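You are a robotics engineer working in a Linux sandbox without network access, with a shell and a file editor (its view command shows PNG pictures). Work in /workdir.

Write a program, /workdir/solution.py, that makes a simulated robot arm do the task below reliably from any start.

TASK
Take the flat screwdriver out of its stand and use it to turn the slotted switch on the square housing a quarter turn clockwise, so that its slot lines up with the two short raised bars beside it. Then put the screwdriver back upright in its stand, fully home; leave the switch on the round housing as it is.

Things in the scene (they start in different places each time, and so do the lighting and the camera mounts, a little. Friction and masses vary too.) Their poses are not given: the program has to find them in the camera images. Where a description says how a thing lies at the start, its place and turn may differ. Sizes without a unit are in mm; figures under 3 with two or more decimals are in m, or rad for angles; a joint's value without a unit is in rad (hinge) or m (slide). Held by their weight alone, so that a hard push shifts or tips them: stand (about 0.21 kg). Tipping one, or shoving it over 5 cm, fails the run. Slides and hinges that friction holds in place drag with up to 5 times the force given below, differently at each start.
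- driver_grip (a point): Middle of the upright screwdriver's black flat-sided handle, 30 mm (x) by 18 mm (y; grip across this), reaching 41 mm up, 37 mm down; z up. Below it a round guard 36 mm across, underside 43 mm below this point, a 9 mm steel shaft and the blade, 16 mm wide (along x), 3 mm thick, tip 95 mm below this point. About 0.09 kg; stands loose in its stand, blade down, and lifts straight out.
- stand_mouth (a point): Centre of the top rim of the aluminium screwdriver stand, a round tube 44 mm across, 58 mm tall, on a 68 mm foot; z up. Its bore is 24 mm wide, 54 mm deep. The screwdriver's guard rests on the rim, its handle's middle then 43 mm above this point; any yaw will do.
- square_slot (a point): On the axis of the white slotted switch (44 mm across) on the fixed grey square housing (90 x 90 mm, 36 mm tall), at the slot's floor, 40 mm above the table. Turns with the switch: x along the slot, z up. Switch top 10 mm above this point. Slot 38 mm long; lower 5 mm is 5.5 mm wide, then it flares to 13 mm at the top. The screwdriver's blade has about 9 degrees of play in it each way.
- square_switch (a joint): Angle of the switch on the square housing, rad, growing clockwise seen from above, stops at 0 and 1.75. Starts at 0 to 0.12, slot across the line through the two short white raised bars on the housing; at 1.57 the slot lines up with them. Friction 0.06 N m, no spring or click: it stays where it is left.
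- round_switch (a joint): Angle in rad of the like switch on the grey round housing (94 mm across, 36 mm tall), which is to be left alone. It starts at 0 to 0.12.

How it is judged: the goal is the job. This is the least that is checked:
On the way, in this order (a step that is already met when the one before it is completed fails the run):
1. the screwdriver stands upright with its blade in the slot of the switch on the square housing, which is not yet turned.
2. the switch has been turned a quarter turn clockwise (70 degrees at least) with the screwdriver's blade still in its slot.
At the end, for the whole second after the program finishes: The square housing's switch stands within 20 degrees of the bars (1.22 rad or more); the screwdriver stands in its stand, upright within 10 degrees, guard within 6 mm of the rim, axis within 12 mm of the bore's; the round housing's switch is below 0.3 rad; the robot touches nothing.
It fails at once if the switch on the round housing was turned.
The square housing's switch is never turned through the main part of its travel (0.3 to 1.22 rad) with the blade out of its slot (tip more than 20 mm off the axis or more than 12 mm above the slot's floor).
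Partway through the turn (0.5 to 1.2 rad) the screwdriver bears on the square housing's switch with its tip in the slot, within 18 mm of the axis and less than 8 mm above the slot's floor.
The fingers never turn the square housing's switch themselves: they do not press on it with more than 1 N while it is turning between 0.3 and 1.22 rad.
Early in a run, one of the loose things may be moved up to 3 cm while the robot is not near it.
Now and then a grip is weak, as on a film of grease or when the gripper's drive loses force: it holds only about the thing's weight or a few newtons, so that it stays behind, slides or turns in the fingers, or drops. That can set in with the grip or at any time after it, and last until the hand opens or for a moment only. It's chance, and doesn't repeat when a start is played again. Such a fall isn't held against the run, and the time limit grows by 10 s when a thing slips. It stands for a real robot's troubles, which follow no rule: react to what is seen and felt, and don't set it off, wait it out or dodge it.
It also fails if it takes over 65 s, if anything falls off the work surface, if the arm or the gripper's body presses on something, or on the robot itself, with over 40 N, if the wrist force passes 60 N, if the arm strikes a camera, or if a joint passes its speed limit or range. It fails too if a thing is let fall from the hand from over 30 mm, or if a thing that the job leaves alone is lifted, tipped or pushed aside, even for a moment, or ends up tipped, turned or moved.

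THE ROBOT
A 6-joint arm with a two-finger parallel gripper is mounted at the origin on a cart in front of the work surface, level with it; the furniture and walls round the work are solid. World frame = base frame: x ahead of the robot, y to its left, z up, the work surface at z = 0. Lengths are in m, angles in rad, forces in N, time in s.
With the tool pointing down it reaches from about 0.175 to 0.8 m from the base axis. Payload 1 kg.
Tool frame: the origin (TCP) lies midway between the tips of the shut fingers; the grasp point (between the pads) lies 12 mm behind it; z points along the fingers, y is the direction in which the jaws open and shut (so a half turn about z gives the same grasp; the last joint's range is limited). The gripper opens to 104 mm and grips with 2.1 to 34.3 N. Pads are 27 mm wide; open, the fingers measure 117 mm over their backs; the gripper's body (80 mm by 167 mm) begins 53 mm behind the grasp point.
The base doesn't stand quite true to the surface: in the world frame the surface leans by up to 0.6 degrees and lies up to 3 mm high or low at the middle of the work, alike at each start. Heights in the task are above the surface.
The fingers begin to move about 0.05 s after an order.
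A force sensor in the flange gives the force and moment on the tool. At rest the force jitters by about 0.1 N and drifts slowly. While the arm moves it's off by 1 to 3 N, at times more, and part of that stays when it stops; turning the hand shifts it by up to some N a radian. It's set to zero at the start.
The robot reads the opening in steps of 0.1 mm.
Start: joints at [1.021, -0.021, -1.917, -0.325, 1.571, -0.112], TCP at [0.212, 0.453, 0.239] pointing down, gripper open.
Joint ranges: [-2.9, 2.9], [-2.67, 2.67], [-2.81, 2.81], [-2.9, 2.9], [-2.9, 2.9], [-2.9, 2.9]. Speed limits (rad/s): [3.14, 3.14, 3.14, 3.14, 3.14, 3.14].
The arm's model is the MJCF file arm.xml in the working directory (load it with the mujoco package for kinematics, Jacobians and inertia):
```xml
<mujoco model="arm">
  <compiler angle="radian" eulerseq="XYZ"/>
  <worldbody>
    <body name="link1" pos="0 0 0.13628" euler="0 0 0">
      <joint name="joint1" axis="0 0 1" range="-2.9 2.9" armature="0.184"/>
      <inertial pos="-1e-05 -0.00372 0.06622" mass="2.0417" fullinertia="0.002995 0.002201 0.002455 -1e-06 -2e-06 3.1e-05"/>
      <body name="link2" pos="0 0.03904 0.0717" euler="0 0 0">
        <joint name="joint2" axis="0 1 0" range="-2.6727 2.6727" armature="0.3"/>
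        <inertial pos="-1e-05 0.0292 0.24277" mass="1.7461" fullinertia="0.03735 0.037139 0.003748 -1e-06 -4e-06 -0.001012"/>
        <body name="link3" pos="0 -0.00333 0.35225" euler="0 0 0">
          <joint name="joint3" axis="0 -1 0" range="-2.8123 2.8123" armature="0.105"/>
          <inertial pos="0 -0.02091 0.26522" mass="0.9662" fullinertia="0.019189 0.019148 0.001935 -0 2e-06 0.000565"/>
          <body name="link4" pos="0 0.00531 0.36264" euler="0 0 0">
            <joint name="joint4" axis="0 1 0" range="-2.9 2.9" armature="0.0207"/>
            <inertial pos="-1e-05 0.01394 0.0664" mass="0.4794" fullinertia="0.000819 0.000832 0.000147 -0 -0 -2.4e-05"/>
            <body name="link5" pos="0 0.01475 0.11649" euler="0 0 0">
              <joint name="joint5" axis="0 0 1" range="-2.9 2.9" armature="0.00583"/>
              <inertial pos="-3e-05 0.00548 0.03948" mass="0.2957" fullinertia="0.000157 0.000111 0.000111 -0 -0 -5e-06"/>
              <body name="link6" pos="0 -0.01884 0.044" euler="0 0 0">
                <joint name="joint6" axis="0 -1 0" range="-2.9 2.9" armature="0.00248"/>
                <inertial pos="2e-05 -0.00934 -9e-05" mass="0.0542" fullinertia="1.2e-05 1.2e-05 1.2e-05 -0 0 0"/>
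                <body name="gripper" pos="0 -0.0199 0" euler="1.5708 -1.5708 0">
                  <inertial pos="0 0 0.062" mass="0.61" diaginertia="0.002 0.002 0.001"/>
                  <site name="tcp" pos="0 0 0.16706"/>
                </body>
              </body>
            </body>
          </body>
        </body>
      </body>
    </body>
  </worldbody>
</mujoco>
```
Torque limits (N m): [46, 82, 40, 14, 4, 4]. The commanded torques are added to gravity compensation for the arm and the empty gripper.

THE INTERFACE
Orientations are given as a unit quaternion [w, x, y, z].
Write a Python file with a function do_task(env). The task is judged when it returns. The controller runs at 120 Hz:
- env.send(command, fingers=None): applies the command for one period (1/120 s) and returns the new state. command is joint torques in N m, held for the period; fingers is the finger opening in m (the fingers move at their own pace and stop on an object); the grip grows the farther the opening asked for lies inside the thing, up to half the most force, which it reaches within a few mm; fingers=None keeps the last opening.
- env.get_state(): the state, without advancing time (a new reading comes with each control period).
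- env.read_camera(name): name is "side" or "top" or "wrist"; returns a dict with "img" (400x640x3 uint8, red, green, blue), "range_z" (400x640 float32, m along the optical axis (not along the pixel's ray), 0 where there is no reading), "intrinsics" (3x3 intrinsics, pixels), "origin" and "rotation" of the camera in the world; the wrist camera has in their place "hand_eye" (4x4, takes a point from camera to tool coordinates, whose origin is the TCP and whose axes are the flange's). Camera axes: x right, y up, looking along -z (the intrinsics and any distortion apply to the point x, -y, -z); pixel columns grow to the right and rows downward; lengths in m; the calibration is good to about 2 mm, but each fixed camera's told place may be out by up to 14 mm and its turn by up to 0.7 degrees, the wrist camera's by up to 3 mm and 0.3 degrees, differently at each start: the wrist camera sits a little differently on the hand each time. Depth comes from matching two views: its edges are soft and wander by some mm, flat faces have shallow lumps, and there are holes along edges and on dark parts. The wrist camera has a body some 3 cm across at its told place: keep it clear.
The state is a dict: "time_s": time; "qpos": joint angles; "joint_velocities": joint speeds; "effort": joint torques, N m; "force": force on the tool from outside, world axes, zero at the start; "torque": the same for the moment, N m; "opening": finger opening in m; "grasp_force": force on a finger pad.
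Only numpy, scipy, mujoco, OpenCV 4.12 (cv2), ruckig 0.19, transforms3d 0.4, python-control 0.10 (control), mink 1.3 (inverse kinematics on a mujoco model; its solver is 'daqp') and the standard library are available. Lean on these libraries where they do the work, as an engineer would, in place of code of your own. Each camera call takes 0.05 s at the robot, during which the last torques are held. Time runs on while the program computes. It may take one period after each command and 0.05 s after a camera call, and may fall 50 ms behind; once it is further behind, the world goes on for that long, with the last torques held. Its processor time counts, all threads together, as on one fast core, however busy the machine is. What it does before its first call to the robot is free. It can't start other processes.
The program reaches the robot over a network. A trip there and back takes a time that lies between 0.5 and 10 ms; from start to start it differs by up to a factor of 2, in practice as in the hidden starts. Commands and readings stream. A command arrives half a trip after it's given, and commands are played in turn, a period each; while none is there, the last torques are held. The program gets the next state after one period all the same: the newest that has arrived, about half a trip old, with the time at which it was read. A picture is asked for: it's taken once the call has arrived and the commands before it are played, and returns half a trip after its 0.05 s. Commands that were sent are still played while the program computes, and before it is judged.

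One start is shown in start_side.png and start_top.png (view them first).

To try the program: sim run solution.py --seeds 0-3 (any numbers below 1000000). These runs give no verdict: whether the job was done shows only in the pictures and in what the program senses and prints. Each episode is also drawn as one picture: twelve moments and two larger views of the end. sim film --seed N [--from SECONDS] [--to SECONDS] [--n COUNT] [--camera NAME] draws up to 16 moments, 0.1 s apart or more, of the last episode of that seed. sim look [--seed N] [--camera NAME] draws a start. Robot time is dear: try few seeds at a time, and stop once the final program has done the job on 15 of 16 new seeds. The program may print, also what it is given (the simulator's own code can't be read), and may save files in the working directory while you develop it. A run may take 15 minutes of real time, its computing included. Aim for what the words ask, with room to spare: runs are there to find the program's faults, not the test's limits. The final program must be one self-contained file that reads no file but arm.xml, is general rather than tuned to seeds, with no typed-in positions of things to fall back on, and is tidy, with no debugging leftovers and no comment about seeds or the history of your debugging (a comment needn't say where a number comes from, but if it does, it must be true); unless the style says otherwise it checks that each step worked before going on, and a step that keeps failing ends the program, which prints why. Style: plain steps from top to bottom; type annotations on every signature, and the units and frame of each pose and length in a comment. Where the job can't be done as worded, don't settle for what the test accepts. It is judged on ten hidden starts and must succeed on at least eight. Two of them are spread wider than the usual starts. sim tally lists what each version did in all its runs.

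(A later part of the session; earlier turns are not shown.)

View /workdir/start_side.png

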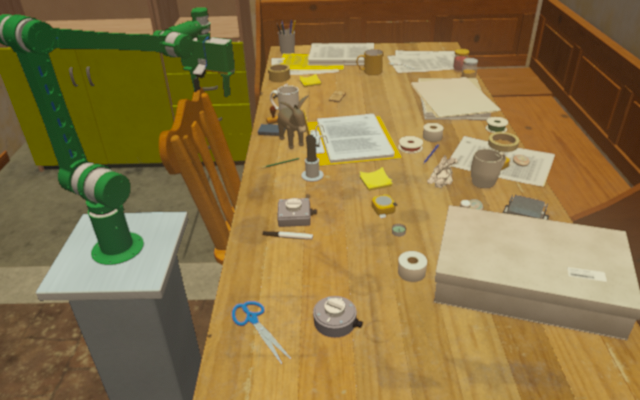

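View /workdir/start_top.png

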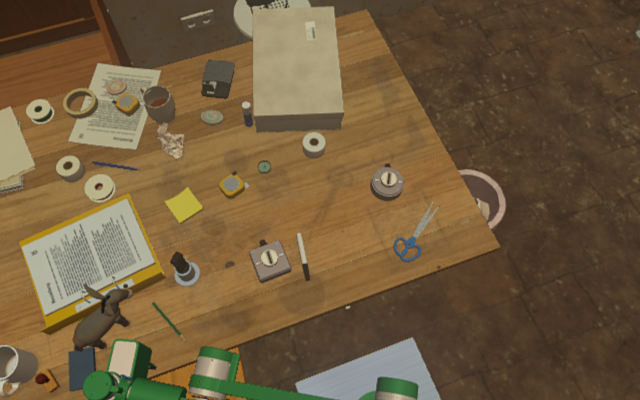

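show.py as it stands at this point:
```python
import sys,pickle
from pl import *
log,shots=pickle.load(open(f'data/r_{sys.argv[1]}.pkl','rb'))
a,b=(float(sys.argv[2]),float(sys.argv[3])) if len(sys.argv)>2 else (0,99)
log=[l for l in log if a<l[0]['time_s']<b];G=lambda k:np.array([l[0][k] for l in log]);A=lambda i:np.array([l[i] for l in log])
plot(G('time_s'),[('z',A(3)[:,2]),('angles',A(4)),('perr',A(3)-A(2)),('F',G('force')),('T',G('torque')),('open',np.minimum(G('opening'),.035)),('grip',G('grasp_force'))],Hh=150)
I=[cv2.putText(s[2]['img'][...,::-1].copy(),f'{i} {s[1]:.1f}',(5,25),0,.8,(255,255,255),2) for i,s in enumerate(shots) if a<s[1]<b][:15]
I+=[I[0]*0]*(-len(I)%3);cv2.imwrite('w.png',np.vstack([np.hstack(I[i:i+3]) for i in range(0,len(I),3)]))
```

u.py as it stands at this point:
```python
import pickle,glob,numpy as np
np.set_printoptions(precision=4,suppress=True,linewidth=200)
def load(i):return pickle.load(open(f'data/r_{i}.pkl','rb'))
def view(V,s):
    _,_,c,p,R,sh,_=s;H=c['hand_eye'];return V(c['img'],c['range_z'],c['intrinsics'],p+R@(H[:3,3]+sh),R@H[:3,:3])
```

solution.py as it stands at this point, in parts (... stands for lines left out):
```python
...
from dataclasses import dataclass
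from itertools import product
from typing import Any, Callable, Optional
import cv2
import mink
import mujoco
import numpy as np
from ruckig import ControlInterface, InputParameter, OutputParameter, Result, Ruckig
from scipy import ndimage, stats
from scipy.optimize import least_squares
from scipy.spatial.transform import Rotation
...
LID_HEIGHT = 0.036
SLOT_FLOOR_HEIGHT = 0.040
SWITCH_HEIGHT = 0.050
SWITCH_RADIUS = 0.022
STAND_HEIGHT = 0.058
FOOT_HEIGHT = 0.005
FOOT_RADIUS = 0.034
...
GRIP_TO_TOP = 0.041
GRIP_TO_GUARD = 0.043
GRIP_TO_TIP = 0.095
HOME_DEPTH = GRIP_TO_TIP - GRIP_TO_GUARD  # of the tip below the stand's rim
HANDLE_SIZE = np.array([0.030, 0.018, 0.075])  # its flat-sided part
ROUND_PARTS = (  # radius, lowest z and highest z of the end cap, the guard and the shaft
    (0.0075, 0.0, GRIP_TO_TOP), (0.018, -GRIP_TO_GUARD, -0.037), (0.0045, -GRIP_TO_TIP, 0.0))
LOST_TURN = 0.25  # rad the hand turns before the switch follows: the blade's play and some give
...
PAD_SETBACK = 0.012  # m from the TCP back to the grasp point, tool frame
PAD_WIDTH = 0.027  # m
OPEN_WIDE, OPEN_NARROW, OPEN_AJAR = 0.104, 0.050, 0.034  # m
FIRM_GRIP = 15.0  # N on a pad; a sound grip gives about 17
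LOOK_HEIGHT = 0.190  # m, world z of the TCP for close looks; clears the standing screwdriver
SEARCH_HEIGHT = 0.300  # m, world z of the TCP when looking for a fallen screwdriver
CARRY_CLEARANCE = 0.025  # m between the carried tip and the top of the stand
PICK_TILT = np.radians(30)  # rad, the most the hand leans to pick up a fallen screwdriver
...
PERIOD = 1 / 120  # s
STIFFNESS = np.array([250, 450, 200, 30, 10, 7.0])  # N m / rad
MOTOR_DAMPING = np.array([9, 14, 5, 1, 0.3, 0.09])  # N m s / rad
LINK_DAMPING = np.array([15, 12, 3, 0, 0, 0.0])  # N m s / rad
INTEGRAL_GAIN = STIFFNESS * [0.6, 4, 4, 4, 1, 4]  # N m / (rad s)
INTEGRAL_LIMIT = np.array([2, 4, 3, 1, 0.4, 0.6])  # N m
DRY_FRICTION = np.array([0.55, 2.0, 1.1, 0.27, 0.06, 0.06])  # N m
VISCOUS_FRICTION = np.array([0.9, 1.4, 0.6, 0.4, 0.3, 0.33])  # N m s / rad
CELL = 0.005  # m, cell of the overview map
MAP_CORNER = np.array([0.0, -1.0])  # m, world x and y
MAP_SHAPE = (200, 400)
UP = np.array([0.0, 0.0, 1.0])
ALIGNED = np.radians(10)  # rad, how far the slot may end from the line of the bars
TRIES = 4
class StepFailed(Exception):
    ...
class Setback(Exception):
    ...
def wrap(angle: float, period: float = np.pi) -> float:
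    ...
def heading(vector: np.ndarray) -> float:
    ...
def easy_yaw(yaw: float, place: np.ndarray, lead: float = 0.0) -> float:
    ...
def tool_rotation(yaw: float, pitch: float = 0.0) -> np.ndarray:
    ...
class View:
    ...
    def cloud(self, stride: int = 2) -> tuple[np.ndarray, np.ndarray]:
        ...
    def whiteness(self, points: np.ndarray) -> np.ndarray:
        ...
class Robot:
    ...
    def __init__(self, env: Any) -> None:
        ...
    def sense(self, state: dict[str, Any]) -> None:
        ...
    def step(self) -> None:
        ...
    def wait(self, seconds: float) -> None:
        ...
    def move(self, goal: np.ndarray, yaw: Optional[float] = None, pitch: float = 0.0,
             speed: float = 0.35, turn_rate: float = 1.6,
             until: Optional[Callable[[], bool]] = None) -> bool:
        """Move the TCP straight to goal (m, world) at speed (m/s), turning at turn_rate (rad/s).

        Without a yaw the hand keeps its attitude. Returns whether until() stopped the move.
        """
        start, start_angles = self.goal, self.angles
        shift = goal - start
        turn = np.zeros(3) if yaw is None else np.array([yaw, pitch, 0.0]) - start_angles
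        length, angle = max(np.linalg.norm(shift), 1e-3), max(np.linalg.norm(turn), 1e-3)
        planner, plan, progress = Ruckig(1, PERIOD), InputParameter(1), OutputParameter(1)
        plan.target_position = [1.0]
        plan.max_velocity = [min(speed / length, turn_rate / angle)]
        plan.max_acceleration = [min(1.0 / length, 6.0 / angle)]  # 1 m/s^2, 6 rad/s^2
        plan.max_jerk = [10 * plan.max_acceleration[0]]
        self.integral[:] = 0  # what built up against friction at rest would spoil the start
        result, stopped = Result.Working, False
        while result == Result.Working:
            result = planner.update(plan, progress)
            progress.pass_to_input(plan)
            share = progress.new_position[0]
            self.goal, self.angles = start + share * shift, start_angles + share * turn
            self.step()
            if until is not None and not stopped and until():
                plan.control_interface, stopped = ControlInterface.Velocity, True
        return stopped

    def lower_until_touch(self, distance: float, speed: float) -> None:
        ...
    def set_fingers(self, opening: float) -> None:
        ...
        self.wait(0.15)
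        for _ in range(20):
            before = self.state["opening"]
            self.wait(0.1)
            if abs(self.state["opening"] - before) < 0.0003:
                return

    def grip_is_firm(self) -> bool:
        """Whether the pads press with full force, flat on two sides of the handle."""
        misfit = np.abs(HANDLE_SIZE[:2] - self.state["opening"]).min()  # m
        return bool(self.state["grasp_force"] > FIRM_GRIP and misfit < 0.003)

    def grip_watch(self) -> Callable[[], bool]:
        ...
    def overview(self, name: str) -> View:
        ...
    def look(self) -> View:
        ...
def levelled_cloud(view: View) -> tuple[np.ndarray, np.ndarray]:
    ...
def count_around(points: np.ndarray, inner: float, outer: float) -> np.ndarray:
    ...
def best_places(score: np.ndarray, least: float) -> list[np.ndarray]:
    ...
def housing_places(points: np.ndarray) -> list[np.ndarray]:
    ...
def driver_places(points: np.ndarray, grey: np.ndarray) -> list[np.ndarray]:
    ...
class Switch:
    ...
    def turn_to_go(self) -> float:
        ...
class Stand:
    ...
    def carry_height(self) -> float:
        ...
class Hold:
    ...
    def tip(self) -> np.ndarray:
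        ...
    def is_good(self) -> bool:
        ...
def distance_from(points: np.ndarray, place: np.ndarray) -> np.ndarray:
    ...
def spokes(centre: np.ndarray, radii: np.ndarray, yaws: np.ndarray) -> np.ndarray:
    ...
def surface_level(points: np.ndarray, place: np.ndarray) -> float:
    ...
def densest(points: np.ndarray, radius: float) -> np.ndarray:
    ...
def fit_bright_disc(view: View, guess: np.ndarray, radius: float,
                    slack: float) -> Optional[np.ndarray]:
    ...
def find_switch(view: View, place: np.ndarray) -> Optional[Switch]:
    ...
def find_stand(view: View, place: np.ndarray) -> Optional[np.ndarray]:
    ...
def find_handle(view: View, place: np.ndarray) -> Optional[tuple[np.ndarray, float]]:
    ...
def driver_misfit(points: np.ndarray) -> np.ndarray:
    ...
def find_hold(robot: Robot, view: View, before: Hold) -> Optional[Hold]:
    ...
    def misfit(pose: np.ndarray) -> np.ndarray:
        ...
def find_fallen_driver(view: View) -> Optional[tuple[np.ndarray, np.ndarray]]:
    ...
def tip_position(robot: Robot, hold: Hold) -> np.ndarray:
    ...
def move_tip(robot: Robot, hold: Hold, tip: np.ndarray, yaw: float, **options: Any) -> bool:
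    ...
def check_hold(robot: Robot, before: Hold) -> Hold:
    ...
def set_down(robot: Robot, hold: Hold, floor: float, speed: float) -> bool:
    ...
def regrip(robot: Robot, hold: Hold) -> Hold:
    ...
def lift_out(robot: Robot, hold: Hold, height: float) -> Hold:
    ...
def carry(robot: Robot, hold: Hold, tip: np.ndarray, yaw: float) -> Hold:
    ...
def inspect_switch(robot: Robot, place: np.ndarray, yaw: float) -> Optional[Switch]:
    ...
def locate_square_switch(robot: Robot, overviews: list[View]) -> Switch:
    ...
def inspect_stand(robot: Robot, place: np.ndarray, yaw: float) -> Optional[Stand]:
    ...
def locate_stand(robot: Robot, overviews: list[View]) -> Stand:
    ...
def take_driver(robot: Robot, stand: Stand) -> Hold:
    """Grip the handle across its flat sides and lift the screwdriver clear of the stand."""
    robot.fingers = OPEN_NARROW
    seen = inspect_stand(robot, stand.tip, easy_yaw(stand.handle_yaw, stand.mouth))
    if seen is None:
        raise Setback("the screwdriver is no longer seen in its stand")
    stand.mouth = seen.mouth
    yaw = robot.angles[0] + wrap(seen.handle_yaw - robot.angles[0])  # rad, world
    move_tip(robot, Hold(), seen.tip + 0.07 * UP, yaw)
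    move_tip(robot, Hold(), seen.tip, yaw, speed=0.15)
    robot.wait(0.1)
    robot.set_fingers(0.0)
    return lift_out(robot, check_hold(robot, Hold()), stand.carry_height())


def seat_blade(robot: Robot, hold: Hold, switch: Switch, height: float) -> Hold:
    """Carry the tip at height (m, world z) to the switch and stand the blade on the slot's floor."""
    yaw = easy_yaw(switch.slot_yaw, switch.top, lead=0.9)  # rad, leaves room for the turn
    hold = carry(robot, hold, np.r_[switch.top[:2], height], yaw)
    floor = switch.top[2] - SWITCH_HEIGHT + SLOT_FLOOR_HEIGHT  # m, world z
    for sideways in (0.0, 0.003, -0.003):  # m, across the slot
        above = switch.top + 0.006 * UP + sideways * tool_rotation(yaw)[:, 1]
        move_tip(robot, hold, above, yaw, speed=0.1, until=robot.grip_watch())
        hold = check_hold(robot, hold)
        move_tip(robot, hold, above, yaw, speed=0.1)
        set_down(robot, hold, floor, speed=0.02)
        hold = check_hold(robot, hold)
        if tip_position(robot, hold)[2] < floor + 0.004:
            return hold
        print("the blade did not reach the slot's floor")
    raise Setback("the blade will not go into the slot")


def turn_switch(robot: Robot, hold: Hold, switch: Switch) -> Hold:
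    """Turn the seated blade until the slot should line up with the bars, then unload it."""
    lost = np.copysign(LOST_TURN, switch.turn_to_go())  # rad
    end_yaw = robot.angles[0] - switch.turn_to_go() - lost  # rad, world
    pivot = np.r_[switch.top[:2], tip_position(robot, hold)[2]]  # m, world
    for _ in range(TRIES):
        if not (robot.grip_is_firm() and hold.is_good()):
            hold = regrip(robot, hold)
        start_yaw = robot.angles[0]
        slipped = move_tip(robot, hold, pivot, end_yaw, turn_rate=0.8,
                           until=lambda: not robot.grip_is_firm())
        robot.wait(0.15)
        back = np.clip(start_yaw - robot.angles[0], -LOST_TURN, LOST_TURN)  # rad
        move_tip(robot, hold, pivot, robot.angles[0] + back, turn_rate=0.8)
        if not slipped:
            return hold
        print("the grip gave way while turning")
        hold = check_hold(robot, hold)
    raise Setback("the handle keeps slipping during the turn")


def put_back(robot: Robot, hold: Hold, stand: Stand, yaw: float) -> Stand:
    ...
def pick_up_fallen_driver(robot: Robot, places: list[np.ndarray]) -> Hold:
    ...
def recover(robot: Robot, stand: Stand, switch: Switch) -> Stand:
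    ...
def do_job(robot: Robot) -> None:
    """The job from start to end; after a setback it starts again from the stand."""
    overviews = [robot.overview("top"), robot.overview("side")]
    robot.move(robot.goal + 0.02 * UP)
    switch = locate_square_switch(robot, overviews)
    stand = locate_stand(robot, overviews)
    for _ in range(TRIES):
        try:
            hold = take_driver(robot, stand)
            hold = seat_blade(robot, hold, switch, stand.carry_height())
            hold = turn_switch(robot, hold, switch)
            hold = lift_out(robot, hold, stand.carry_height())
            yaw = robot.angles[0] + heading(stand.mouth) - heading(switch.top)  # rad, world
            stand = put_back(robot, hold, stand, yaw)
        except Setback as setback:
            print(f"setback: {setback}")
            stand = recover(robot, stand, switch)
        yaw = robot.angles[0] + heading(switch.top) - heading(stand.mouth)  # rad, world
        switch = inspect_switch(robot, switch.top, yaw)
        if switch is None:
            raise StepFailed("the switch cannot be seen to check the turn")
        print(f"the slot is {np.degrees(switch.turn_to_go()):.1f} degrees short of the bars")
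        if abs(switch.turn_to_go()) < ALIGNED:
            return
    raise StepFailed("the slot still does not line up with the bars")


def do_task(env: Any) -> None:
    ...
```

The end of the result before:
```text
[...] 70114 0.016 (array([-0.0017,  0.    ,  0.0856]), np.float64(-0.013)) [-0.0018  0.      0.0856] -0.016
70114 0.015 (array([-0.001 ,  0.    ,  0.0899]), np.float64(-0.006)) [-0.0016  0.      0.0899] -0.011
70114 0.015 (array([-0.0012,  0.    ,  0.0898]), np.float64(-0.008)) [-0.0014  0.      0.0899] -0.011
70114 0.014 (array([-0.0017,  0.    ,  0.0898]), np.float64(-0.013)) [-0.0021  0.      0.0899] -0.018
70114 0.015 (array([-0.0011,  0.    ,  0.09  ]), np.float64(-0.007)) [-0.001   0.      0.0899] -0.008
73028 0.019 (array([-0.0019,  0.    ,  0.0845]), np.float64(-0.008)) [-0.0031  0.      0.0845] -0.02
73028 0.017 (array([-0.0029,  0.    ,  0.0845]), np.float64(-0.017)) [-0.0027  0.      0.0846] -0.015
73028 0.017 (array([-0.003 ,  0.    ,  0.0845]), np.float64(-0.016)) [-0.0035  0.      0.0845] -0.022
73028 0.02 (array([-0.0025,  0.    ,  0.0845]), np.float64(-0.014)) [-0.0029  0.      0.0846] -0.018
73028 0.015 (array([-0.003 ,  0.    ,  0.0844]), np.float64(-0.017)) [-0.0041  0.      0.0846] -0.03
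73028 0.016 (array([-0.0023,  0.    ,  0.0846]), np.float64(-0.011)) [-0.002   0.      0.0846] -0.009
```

```bash
cd /workdir; cat > ed.py <<'E'
class Ed:
    def __init__(s):s.s=open('solution.py').read()
    def __call__(s,a,b):
        assert a in s.s,a
        s.s=s.s.replace(a,b);open('solution.py','w').write(s.s)
E
python - <<'E'
from ed import Ed;rep=Ed()
rep('''    def grip_is_firm(''','''    def yaw_at(self, place: np.ndarray) -> float:
        """The hand's yaw (rad, world) at a place (m, world) if the last joint is left as it is."""
        return self.angles[0] + heading(place) - heading(self.goal)

    def grip_is_firm(''')
rep("            yaw = robot.angles[0]\n            if abs","            yaw = robot.yaw_at(stand.mouth)\n            if abs")
rep('''            yaw = robot.angles[0] + heading(stand.mouth) - heading(switch.top)  # rad, world
            stand = put_back(robot, hold, stand, yaw)''','''            stand = put_back(robot, hold, stand, robot.yaw_at(stand.mouth))''')
rep('''        yaw = robot.angles[0] + heading(switch.top) - heading(stand.mouth)  # rad, world
        switch = inspect_switch(robot, switch.top, yaw)''','''        switch = inspect_switch(robot, switch.top, robot.yaw_at(switch.top))''')
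rep("switch.top, lead=0.9)  # rad, leaves room for the turn","switch.top, lead=switch.turn_to_go() / 2)  # rad, world")
E
cat solution.py harness.py > dev.py; sim run dev.py --seeds 8-11
```

```text
seed 8: ran (28.65 s, 0.12 s of it while the program computed)
  peaks (forces smoothed over 0.04 s; joint_speed as a share of its limit): {'wrist_N': 6.97, 'joint_speed': 0.6}
  printed:
    ID 75732
    the slot is 0.6 degrees short of the bars
    done: the switch is turned and the screwdriver is home
    grip pct [17.0986 17.1009 17.1422]
seed 9: ran (30.02 s, 0.17 s of it while the program computed)
  peaks (forces smoothed over 0.04 s; joint_speed as a share of its limit): {'wrist_N': 4.97, 'joint_speed': 0.53}
  printed:
    ID 04135
    the slot is -0.2 degrees short of the bars
    done: the switch is turned and the screwdriver is home
    grip pct [17.1086 17.1092 17.1142]
seed 10: ran (1.41 s)
  peaks (forces smoothed over 0.04 s; joint_speed as a share of its limit): {'wrist_N': 0.67, 'joint_speed': 0.04}
  printed:
    ID 64784
    Traceback (most recent call last):
      File "/workdir/dev.py", line 868, in do_task
        try:_task(e)
            ~~~~~^^^
      File "/workdir/dev.py", line 845, in do_task
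        do_job(robot)
        ~~~~~~^^^^^^^
      File "/workdir/dev.py", line 819, in do_job
        robot.move(robot.goal + 0.02 * UP)
        ~~~~~~~~~~^^^^^^^^^^^^^^^^^^^^^^^^
      File "/workdir/dev.py", line 205, in move
        result = planner.update(plan, progress)
    ruckig.RuckigError: 
    [ruckig] error in step 1, dof: 0 input: 
    inp.current_position = [0]
    inp.current_velocity = [0]
    inp.current_acceleration = [0]
    inp.target_position = [1]
    inp.target_velocity = [0]
    inp.target_acceleration = [0]
    inp.max_velocity = [17.49999999999998]
    inp.max_acceleration = [49.99999999999996]
    inp.max_jerk = [499.9999999999995]
    inp.max_position = [inf]
    inp.min_position = [-inf]
    
    
    grip pct [0. 0. 0.]
seed 11: ran (29.56 s, 0.12 s of it while the program computed)
  peaks (forces smoothed over 0.04 s; joint_speed as a share of its limit): {'wrist_N': 7.13, 'joint_speed': 0.53}
  printed:
    ID 57049
    the slot is 1.9 degrees short of the bars
    done: the switch is turned and the screwdriver is home
    grip pct [17.144  17.1445 17.1449]
seed 8 drawn, picture: /workdir/pics/film_27_8.png
seed 9 drawn, picture: /workdir/pics/film_27_9.png
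seed 11 drawn, picture: /workdir/pics/film_27_11.png
4 run
```

```bash
cd /workdir; python - <<'E'
from ruckig import *
import numpy as np
g=np.random.default_rng(0)
for name,J,rd in(('10',10,None),('9.3',9.3,None),('10r',10,3),('9.3r',9.3,3)):
    bad=0
    for n in range(150000):
        L=max(1e-3,g.choice([0,.002,.005,.01,.02,.07,g.random()*.7,g.random()*.01])+g.normal()*3e-17);A=max(1e-3,g.choice([0,0,.25,1.8,g.random()*3,g.random()*.02])+g.normal()*1e-16)
        v=g.choice([.02,.04,.05,.07,.1,.12,.15,.2,.25,.3,.35]);w=g.choice([.8,1.6])
        i=InputParameter(1);i.target_position=[1.];V,a=min(v/L,w/A),min(1/L,6/A)
        if rd:V,a=round(V,rd),round(a,rd)
        i.max_velocity=[V];i.max_acceleration=[a];i.max_jerk=[J*a]
        try:Ruckig(1).calculate(i,Trajectory(1))
        except Exception:bad+=1
    print(name,bad)
E
cat > inj_drop.py <<'E'

_carry=carry;_n=[0]
def carry(robot,hold,tip,yaw):
    _n[0]+=1
    if _n[0]==WHEN:
        P,_=levelled_cloud(robot._ov);mid=(tip+robot.goal)/2
        C=[mid[:2]+[a,b] for a in np.arange(-.12,.12,.02) for b in np.arange(-.12,.12,.02)]
        C=[c for c in C if c[0]>.44 and np.linalg.norm(c)<.66]
        c=min(C,key=lambda c:((P[:,2]>.009)&(distance_from(P,c)<.12)).sum())
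        move_tip(robot,hold,np.r_[c,tip[2]],yaw);robot.move(robot.goal-.05*UP,yaw,np.random.choice([-.15,.15]));robot.lower_until_touch(.04,.04)
        robot.set_fingers(.104);robot.move(robot.goal+.085*UP);robot.wait(.3);robot.set_fingers(0.);print('INJECTED',robot.state['time_s'])
        check_hold(robot,hold)
    return _carry(robot,hold,tip,yaw)
_ov=Robot.overview
def _o(s,n):
    v=_ov(s,n)
    if n=='top':s._ov=v;_n[0]=0
    return v
Robot.overview=_o
E
```

```text
Traceback (most recent call last):
  File "<stdin>", line 1, in <module>
ImportError: libstdc++.so.6: cannot open shared object file: No such file or directory
```

```bash
cd /workdir; python - <<'E'
import numpy as np,cv2,mujoco
from ruckig import *
import random as g
for name,J,rd in(('10',10,None),('9.3',9.3,None),('10r',10,3),('9.3r',9.3,3)):
    bad=0
    for n in range(400000):
        L=max(1e-3,g.choice([0,.002,.005,.01,.02,.07,g.random()*.7,g.random()*.01])+g.gauss()*3e-17);A=max(1e-3,g.choice([0,0,.25,1.8,g.random()*3,g.random()*.02])+g.gauss()*1e-16)
        v=g.choice([.02,.04,.05,.07,.1,.12,.15,.2,.25,.3,.35]);w=g.choice([.8,1.6])
        i=InputParameter(1);i.target_position=[1.];V,a=min(v/L,w/A),min(1/L,6/A)
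        if rd:V,a=round(V,rd),round(a,rd)
        i.max_velocity=[V];i.max_acceleration=[a];i.max_jerk=[J*a]
        try:
            T=Trajectory(1);Ruckig(1).calculate(i,T);i.current_position,i.current_velocity,i.current_acceleration=T.at_time(round(g.random()*T.duration*120)/120);i.control_interface=ControlInterface.Velocity;Ruckig(1).calculate(i,T)
        except Exception:bad+=1
    print(name,bad)
E
```

```text
10 6899
9.3 0
10r 0
9.3r 0
```

```bash
cd /workdir; python - <<'E'
from ed import Ed;rep=Ed()
rep('''        plan.max_velocity = [min(speed / length, turn_rate / angle)]
        plan.max_acceleration = [min(1.0 / length, 6.0 / angle)]  # 1 m/s^2, 6 rad/s^2
        plan.max_jerk = [10 * plan''','''        # The limits are rounded, as Ruckig can fail within rounding error of a profile's boundary.
        plan.max_velocity = [round(min(speed / length, turn_rate / angle), 3)]
        plan.max_acceleration = [round(min(1.0 / length, 6.0 / angle), 3)]  # 1 m/s^2, 6 rad/s^2
        plan.max_jerk = [9.3 * plan''')
E
(cat solution.py; echo WHEN=1; cat inj_drop.py harness.py) > dev.py; sim run dev.py --seeds 9-10
```

```text
seed 9: ran (70.26 s, 0.51 s of it while the program computed)
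  peaks (forces smoothed over 0.04 s; joint_speed as a share of its limit): {'wrist_N': 5.14, 'joint_speed': 1.07}
  printed:
    ID 04135
    the grip gave way while lifting
    INJECTED 21.0
    setback: the screwdriver is not seen in the hand
    the screwdriver did not go fully into the stand
    the slot is 85.3 degrees short of the bars
    the slot is -0.4 degrees short of the bars
    done: the switch is turned and the screwdriver is home
    grip pct [ 0.     17.1466 17.1497]
seed 10: ran (63.49 s, 0.62 s of it while the program computed)
  peaks (forces smoothed over 0.04 s; joint_speed as a share of its limit): {'wrist_N': 6.91, 'joint_speed': 0.54}
  printed:
    ID 64784
    taking a fresh grip
    INJECTED 19.05
    setback: the screwdriver is not seen in the hand
    the slot is 85.6 degrees short of the bars
    the slot is 2.0 degrees short of the bars
    done: the switch is turned and the screwdriver is home
    grip pct [ 0.     17.0444 17.1349]
seed 9 drawn, picture: /workdir/pics/film_29_9.png
seed 10 drawn, picture: /workdir/pics/film_29_10.png
2 run
```

```bash
cd /workdir; python show.py 04135 11 50; sim film --seed 9 --from 21 --to 47 --n 16; python - <<'E'
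from u import *
for i in('04135','64784'):
    log,sh=load(i);t=np.array([l[0]['time_s'] for l in log]);V=np.array([l[6] for l in log]);q=np.array([l[0]['qpos'] for l in log])
    print(abs(V).max(0),t[abs(V).argmax(0)],q.min(0),q.max(0));print([round(s[1],1) for s in sh])
E
```

View /workdir/m.png

View /workdir/w.png

```text
picture: /workdir/pics/part_0_9.png
[0.8811 1.3856 1.2006 3.3272 1.5377 2.1045] [ 1.55   26.     25.85   25.925  31.5583 29.8167] [-0.2949 -0.3224 -2.4647 -1.9873  1.4255 -1.0116] [ 1.0233  0.6803 -1.5575  0.2159  2.5454  1.4864]
[0.0, 0.1, 3.0, 4.9, 6.8, 8.2, 10.2, 11.5, 15.5, 21.3, 21.7, 22.0, 24.2, 25.5, 29.4, 31.1, 32.5, 36.0, 37.6, 41.3, 43.9, 45.8, 48.0, 50.0, 51.2, 53.2, 54.1, 56.2, 60.3, 62.3, 66.5, 68.4]
[0.7826 0.8338 1.003  1.7192 1.5407 1.6044] [ 1.3167 22.8333 14.075  35.625  36.075   9.0083] [-0.2154 -0.1742 -2.0709 -0.7051  1.4328 -2.3887] [ 1.0233  0.7134 -1.2774  0.3528  2.6186  1.7645]
[0.0, 0.1, 3.2, 5.1, 7.1, 8.4, 10.8, 11.1, 12.3, 13.5, 19.4, 19.7, 20.1, 22.3, 23.6, 27.7, 29.9, 31.4, 36.7, 38.8, 40.8, 42.8, 44.0, 46.2, 47.0, 48.9, 53.0, 55.2, 59.6, 61.6]
```

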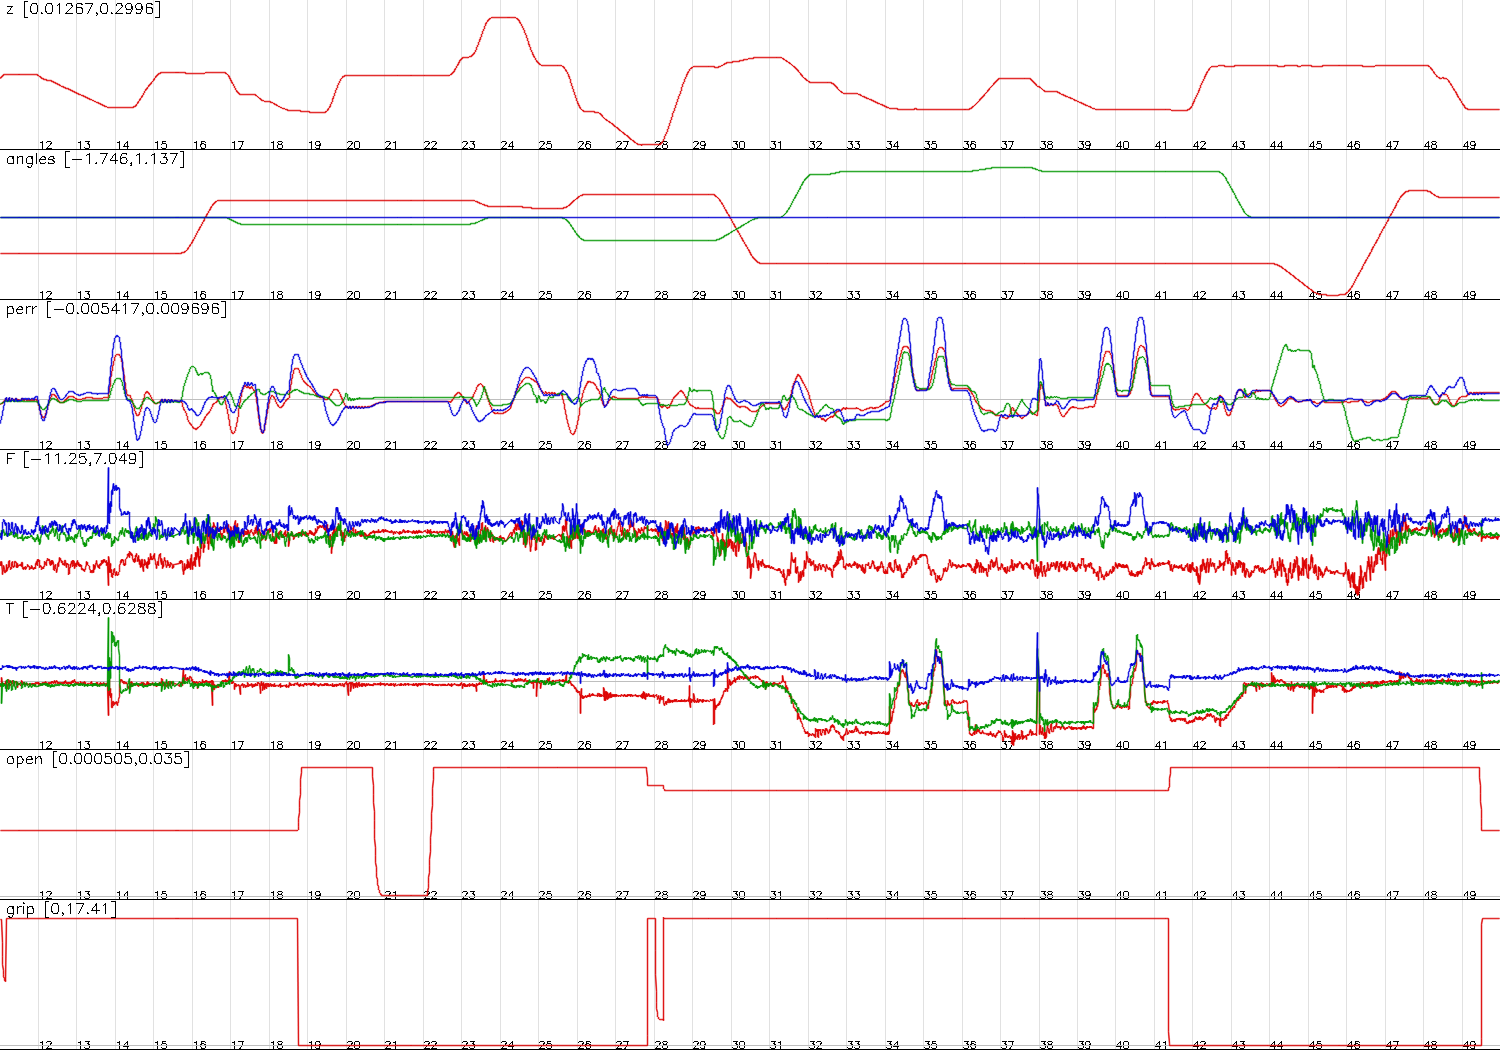

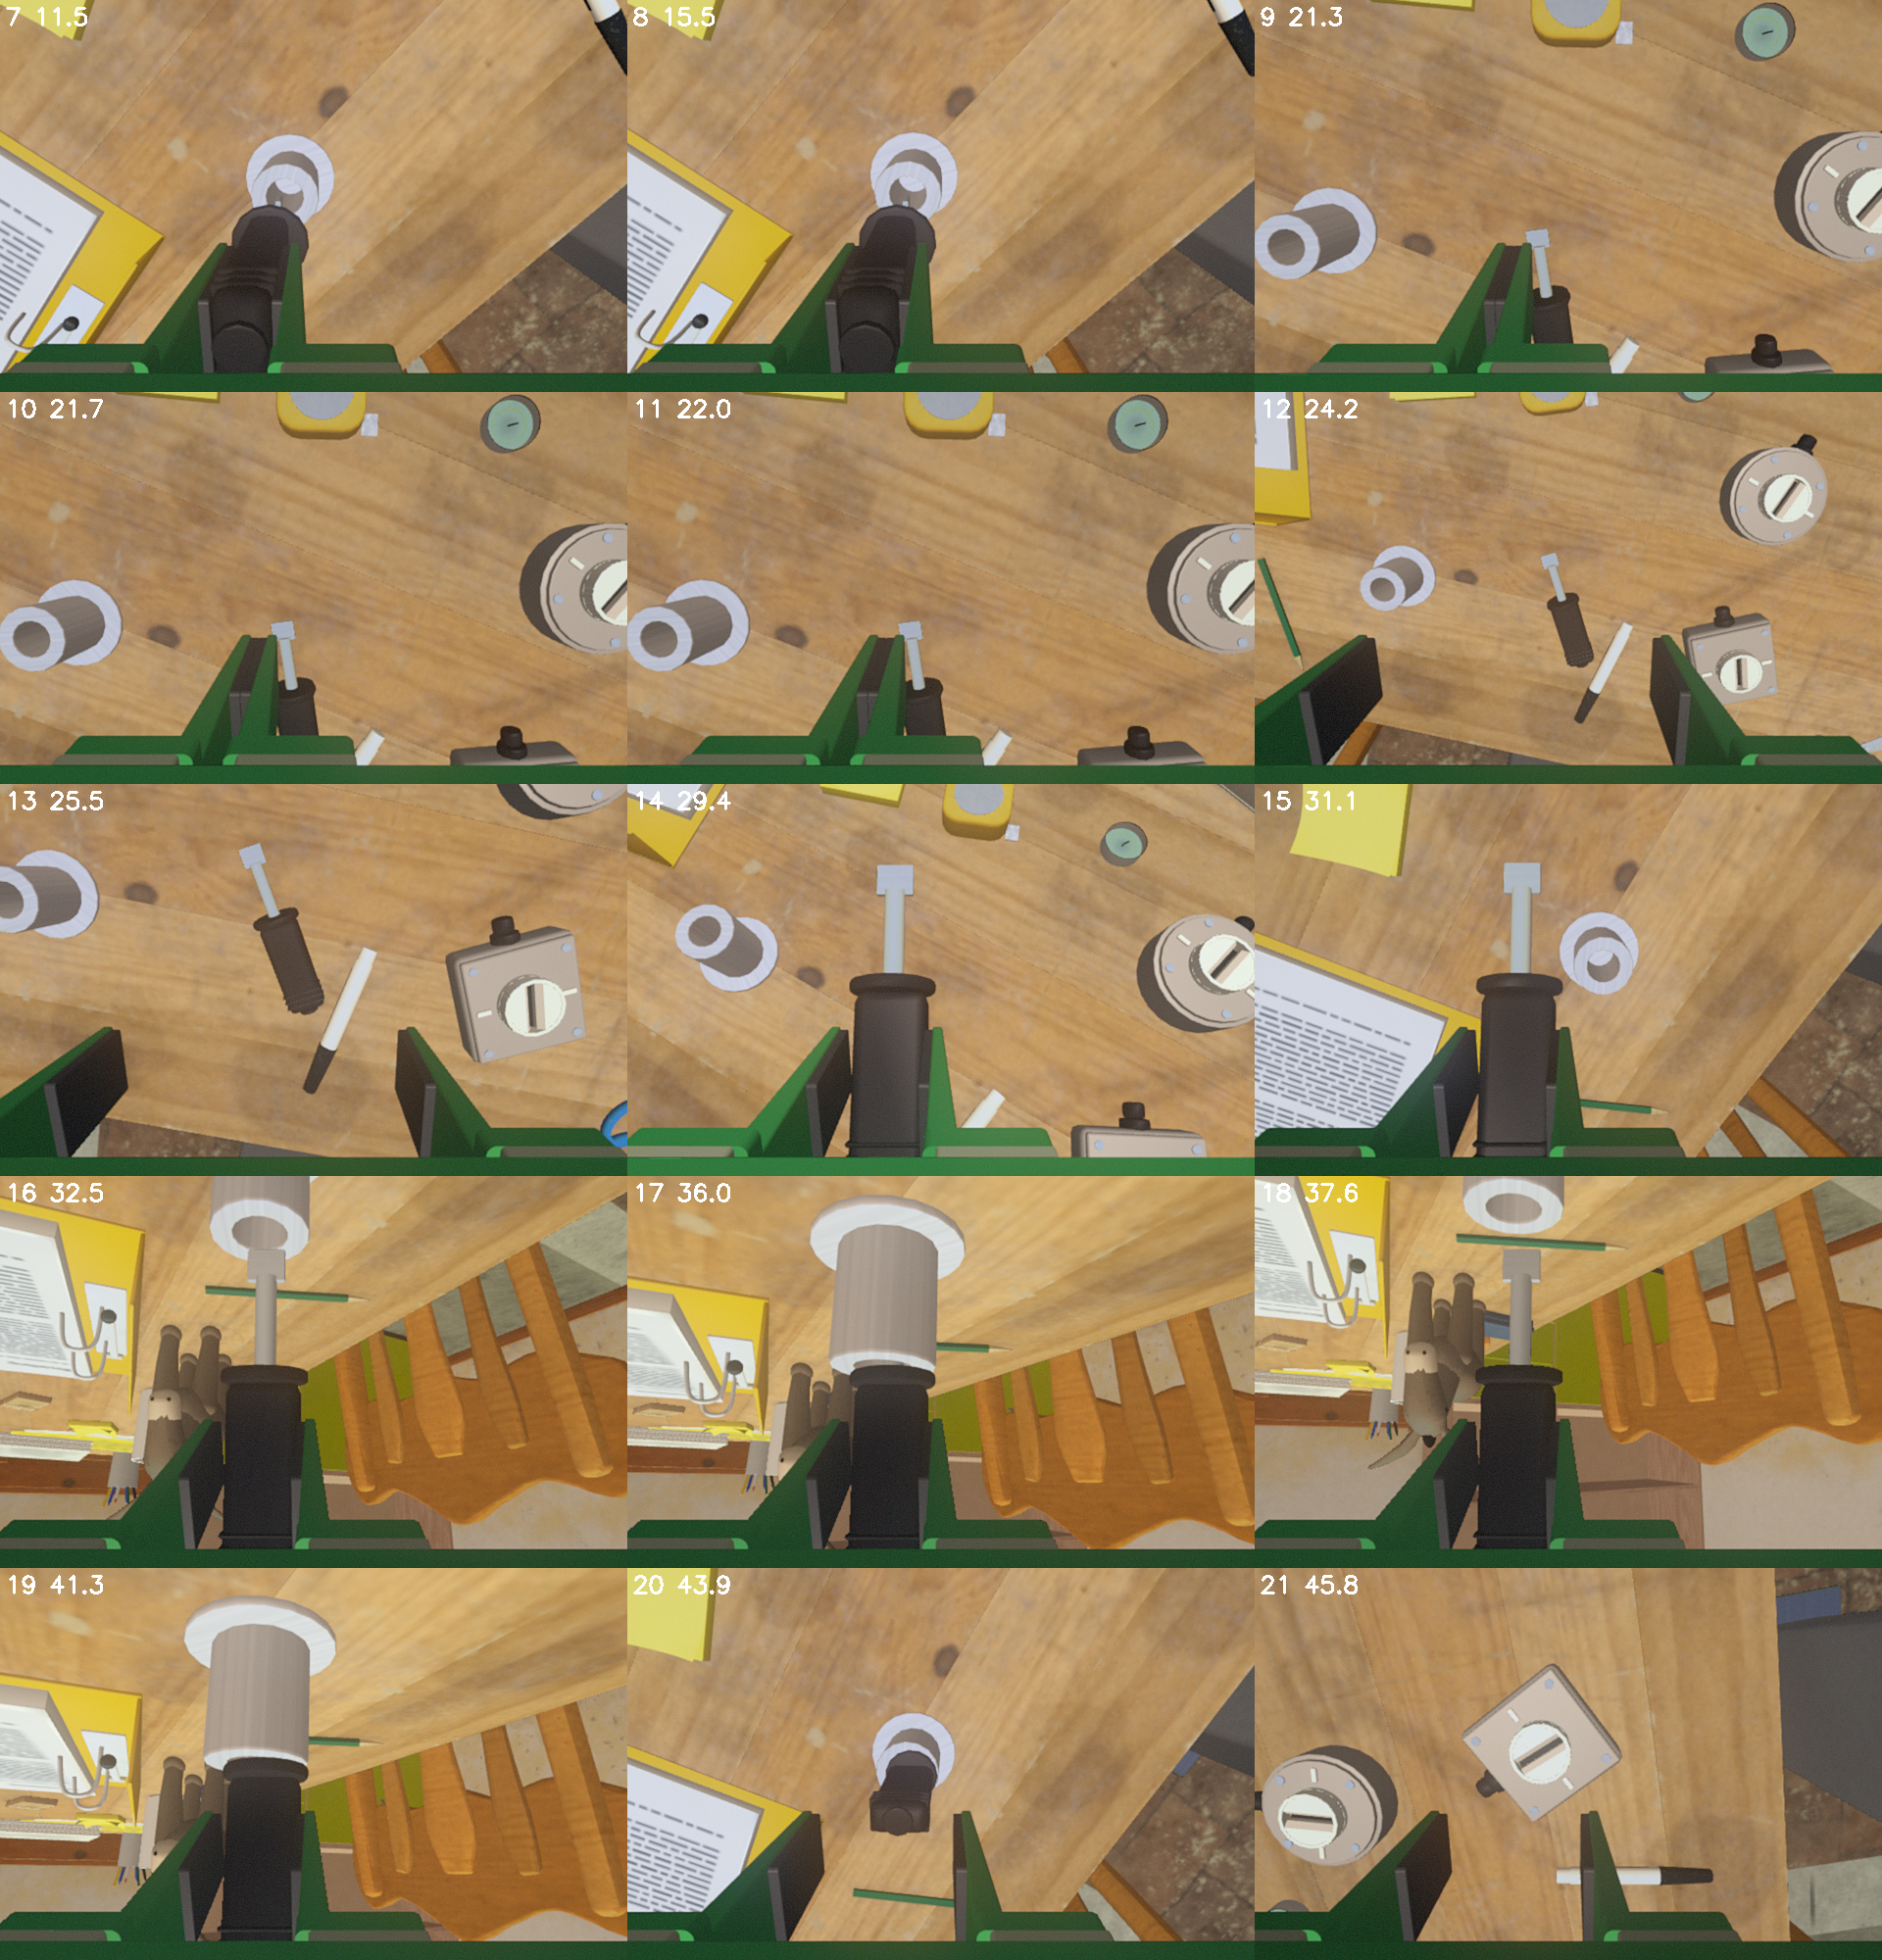

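```bash
cd /workdir; python - <<'E'
from u import *
import solution as S,types
log,sh=load('04135')
for l in log:
    if 37.78<l[0]['time_s']<37.95:print(round(l[0]['time_s'],3),l[0]['force'],l[3],l[3]-l[2])
for i in('04135','64784'):
  log,sh=load(i);h=None
  for s in sh[2:]:
    if not .025<s[6]<.032 and not(27<s[1]<32 and s[6]<.03):continue
    r=types.SimpleNamespace(position=s[3],rotation=s[4],state=dict(opening=s[6]));v=view(S.View,s)
    h=S.find_hold(r,v,h) if h else (S.find_hold(r,v,S.Hold(0,0,1.1)) if i=='04135' else S.find_hold(r,v,S.Hold(0,0,-1.1)));print(round(s[1],1),h,h and S.tip_position(r,h))
  print(S.find_stand(view(S.View,sh[5]),sh[5][3]))
E
```

View /workdir/pics/part_0_9.png

```text
37.783 [-6.9468 -1.8573 -2.6152] [0.4767 0.2868 0.1601] [-0.0014 -0.0015 -0.0006]
37.792 [-6.7026 -1.4137 -2.62  ] [0.4767 0.2867 0.1596] [-0.0014 -0.0015 -0.0005]
37.8 [-6.2472 -2.2891 -2.6603] [0.4767 0.2865 0.159 ] [-0.0014 -0.0016 -0.0004]
37.808 [-6.4635 -2.6298 -2.8706] [0.4768 0.2864 0.1584] [-0.0014 -0.0017 -0.0003]
37.817 [-6.1365 -2.9814 -2.9439] [0.4768 0.2863 0.1577] [-0.0015 -0.0017 -0.0002]
37.825 [-6.6861 -3.3731 -2.8215] [0.4767 0.2862 0.157 ] [-0.0015 -0.0018 -0.0001]
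37.833 [-6.2977 -2.4379 -3.2165] [0.4767 0.2862 0.1563] [-0.0016 -0.0018 -0.    ]
37.842 [-6.1794 -2.2094 -3.1167] [0.4767 0.2861 0.1556] [-0.0016 -0.0017  0.    ]
37.85 [-6.3721 -1.5819 -2.6849] [0.4767 0.2861 0.1548] [-0.0017 -0.0017  0.0001]
37.858 [-7.1151 -2.1036 -2.5655] [0.4767 0.286  0.154 ] [-0.0017 -0.0017  0.0001]
37.867 [-7.3812 -2.4235 -2.9893] [0.4767 0.286  0.1532] [-0.0018 -0.0017  0.0001]
37.875 [-7.7504 -2.3354 -2.447 ] [0.4767 0.286  0.1523] [-0.0018 -0.0017  0.0001]
37.883 [-7.8486 -1.5334 -2.6904] [0.4767 0.2859 0.1515] [-0.0018 -0.0016  0.0001]
37.892 [-7.9828 -1.5231 -2.2961] [0.4767 0.2859 0.1506] [-0.0018 -0.0016  0.0001]
37.9 [-8.5411 -2.1302 -1.9925] [0.4767 0.2859 0.1498] [-0.0018 -0.0016  0.0001]
37.908 [-8.0535 -1.9082 -1.7008] [0.4767 0.2859 0.1489] [-0.0019 -0.0015  0.    ]
37.917 [-7.3731 -1.9705 -3.0035] [0.4768 0.2858 0.1481] [-0.0019 -0.0015  0.    ]
37.925 [-7.701  -2.0005 -2.6913] [0.4768 0.2858 0.1472] [-0.0019 -0.0014 -0.    ]
37.933 [-7.9035 -1.8847 -2.4829] [0.4768 0.2858 0.1463] [-0.0019 -0.0014 -0.0001]
37.942 [-6.8599 -2.085  -2.2548] [0.4768 0.2858 0.1455] [-0.0019 -0.0014 -0.0001]
29.4 Hold(x=np.float64(-0.007070052214303415), z=np.float64(-0.012391049863155909), lean=np.float64(0.9850420811294085)) [0.5424 0.14   0.1889]
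31.1 Hold(x=np.float64(-0.02025148134178364), z=np.float64(-0.020385227923659398), lean=np.float64(0.99758810898902)) [0.5499 0.257  0.1786]
32.5 Hold(x=np.float64(-0.025629400837435676), z=np.float64(-0.02248250049997574), lean=np.float64(1.038709642855994)) [0.4795 0.2802 0.0912]
36.0 Hold(x=np.float64(-0.012035449472365426), z=np.float64(-0.015339175303382732), lean=np.float64(1.1369444653409089)) [0.4862 0.2789 0.0164]
37.6 Hold(x=np.float64(0.009497902678515656), z=np.float64(-0.005860752541454544), lean=np.float64(1.1722794484953911)) [0.4822 0.2765 0.0613]
41.3 Hold(x=np.float64(-0.006258907379710794), z=np.float64(-0.012638088190250744), lean=np.float64(1.072212569148312)) [0.4847 0.2797 0.0089]
[0.4771 0.2839 0.0612]
27.7 Hold(x=np.float64(0.002752645411148906), z=np.float64(-0.006627317499079465), lean=np.float64(-1.1773999254371958)) [0.4624 0.2143 0.2071]
29.9 Hold(x=np.float64(0.0026290955552110084), z=np.float64(-0.006610191291816059), lean=np.float64(-1.1773861474796976)) [0.5166 0.219  0.1806]
31.4 Hold(x=np.float64(0.002448793878292922), z=np.float64(-0.00666022425502562), lean=np.float64(-1.1788000504735001)) [0.5093 0.3169 0.0809]
[0.5133 0.3178 0.0572]
```

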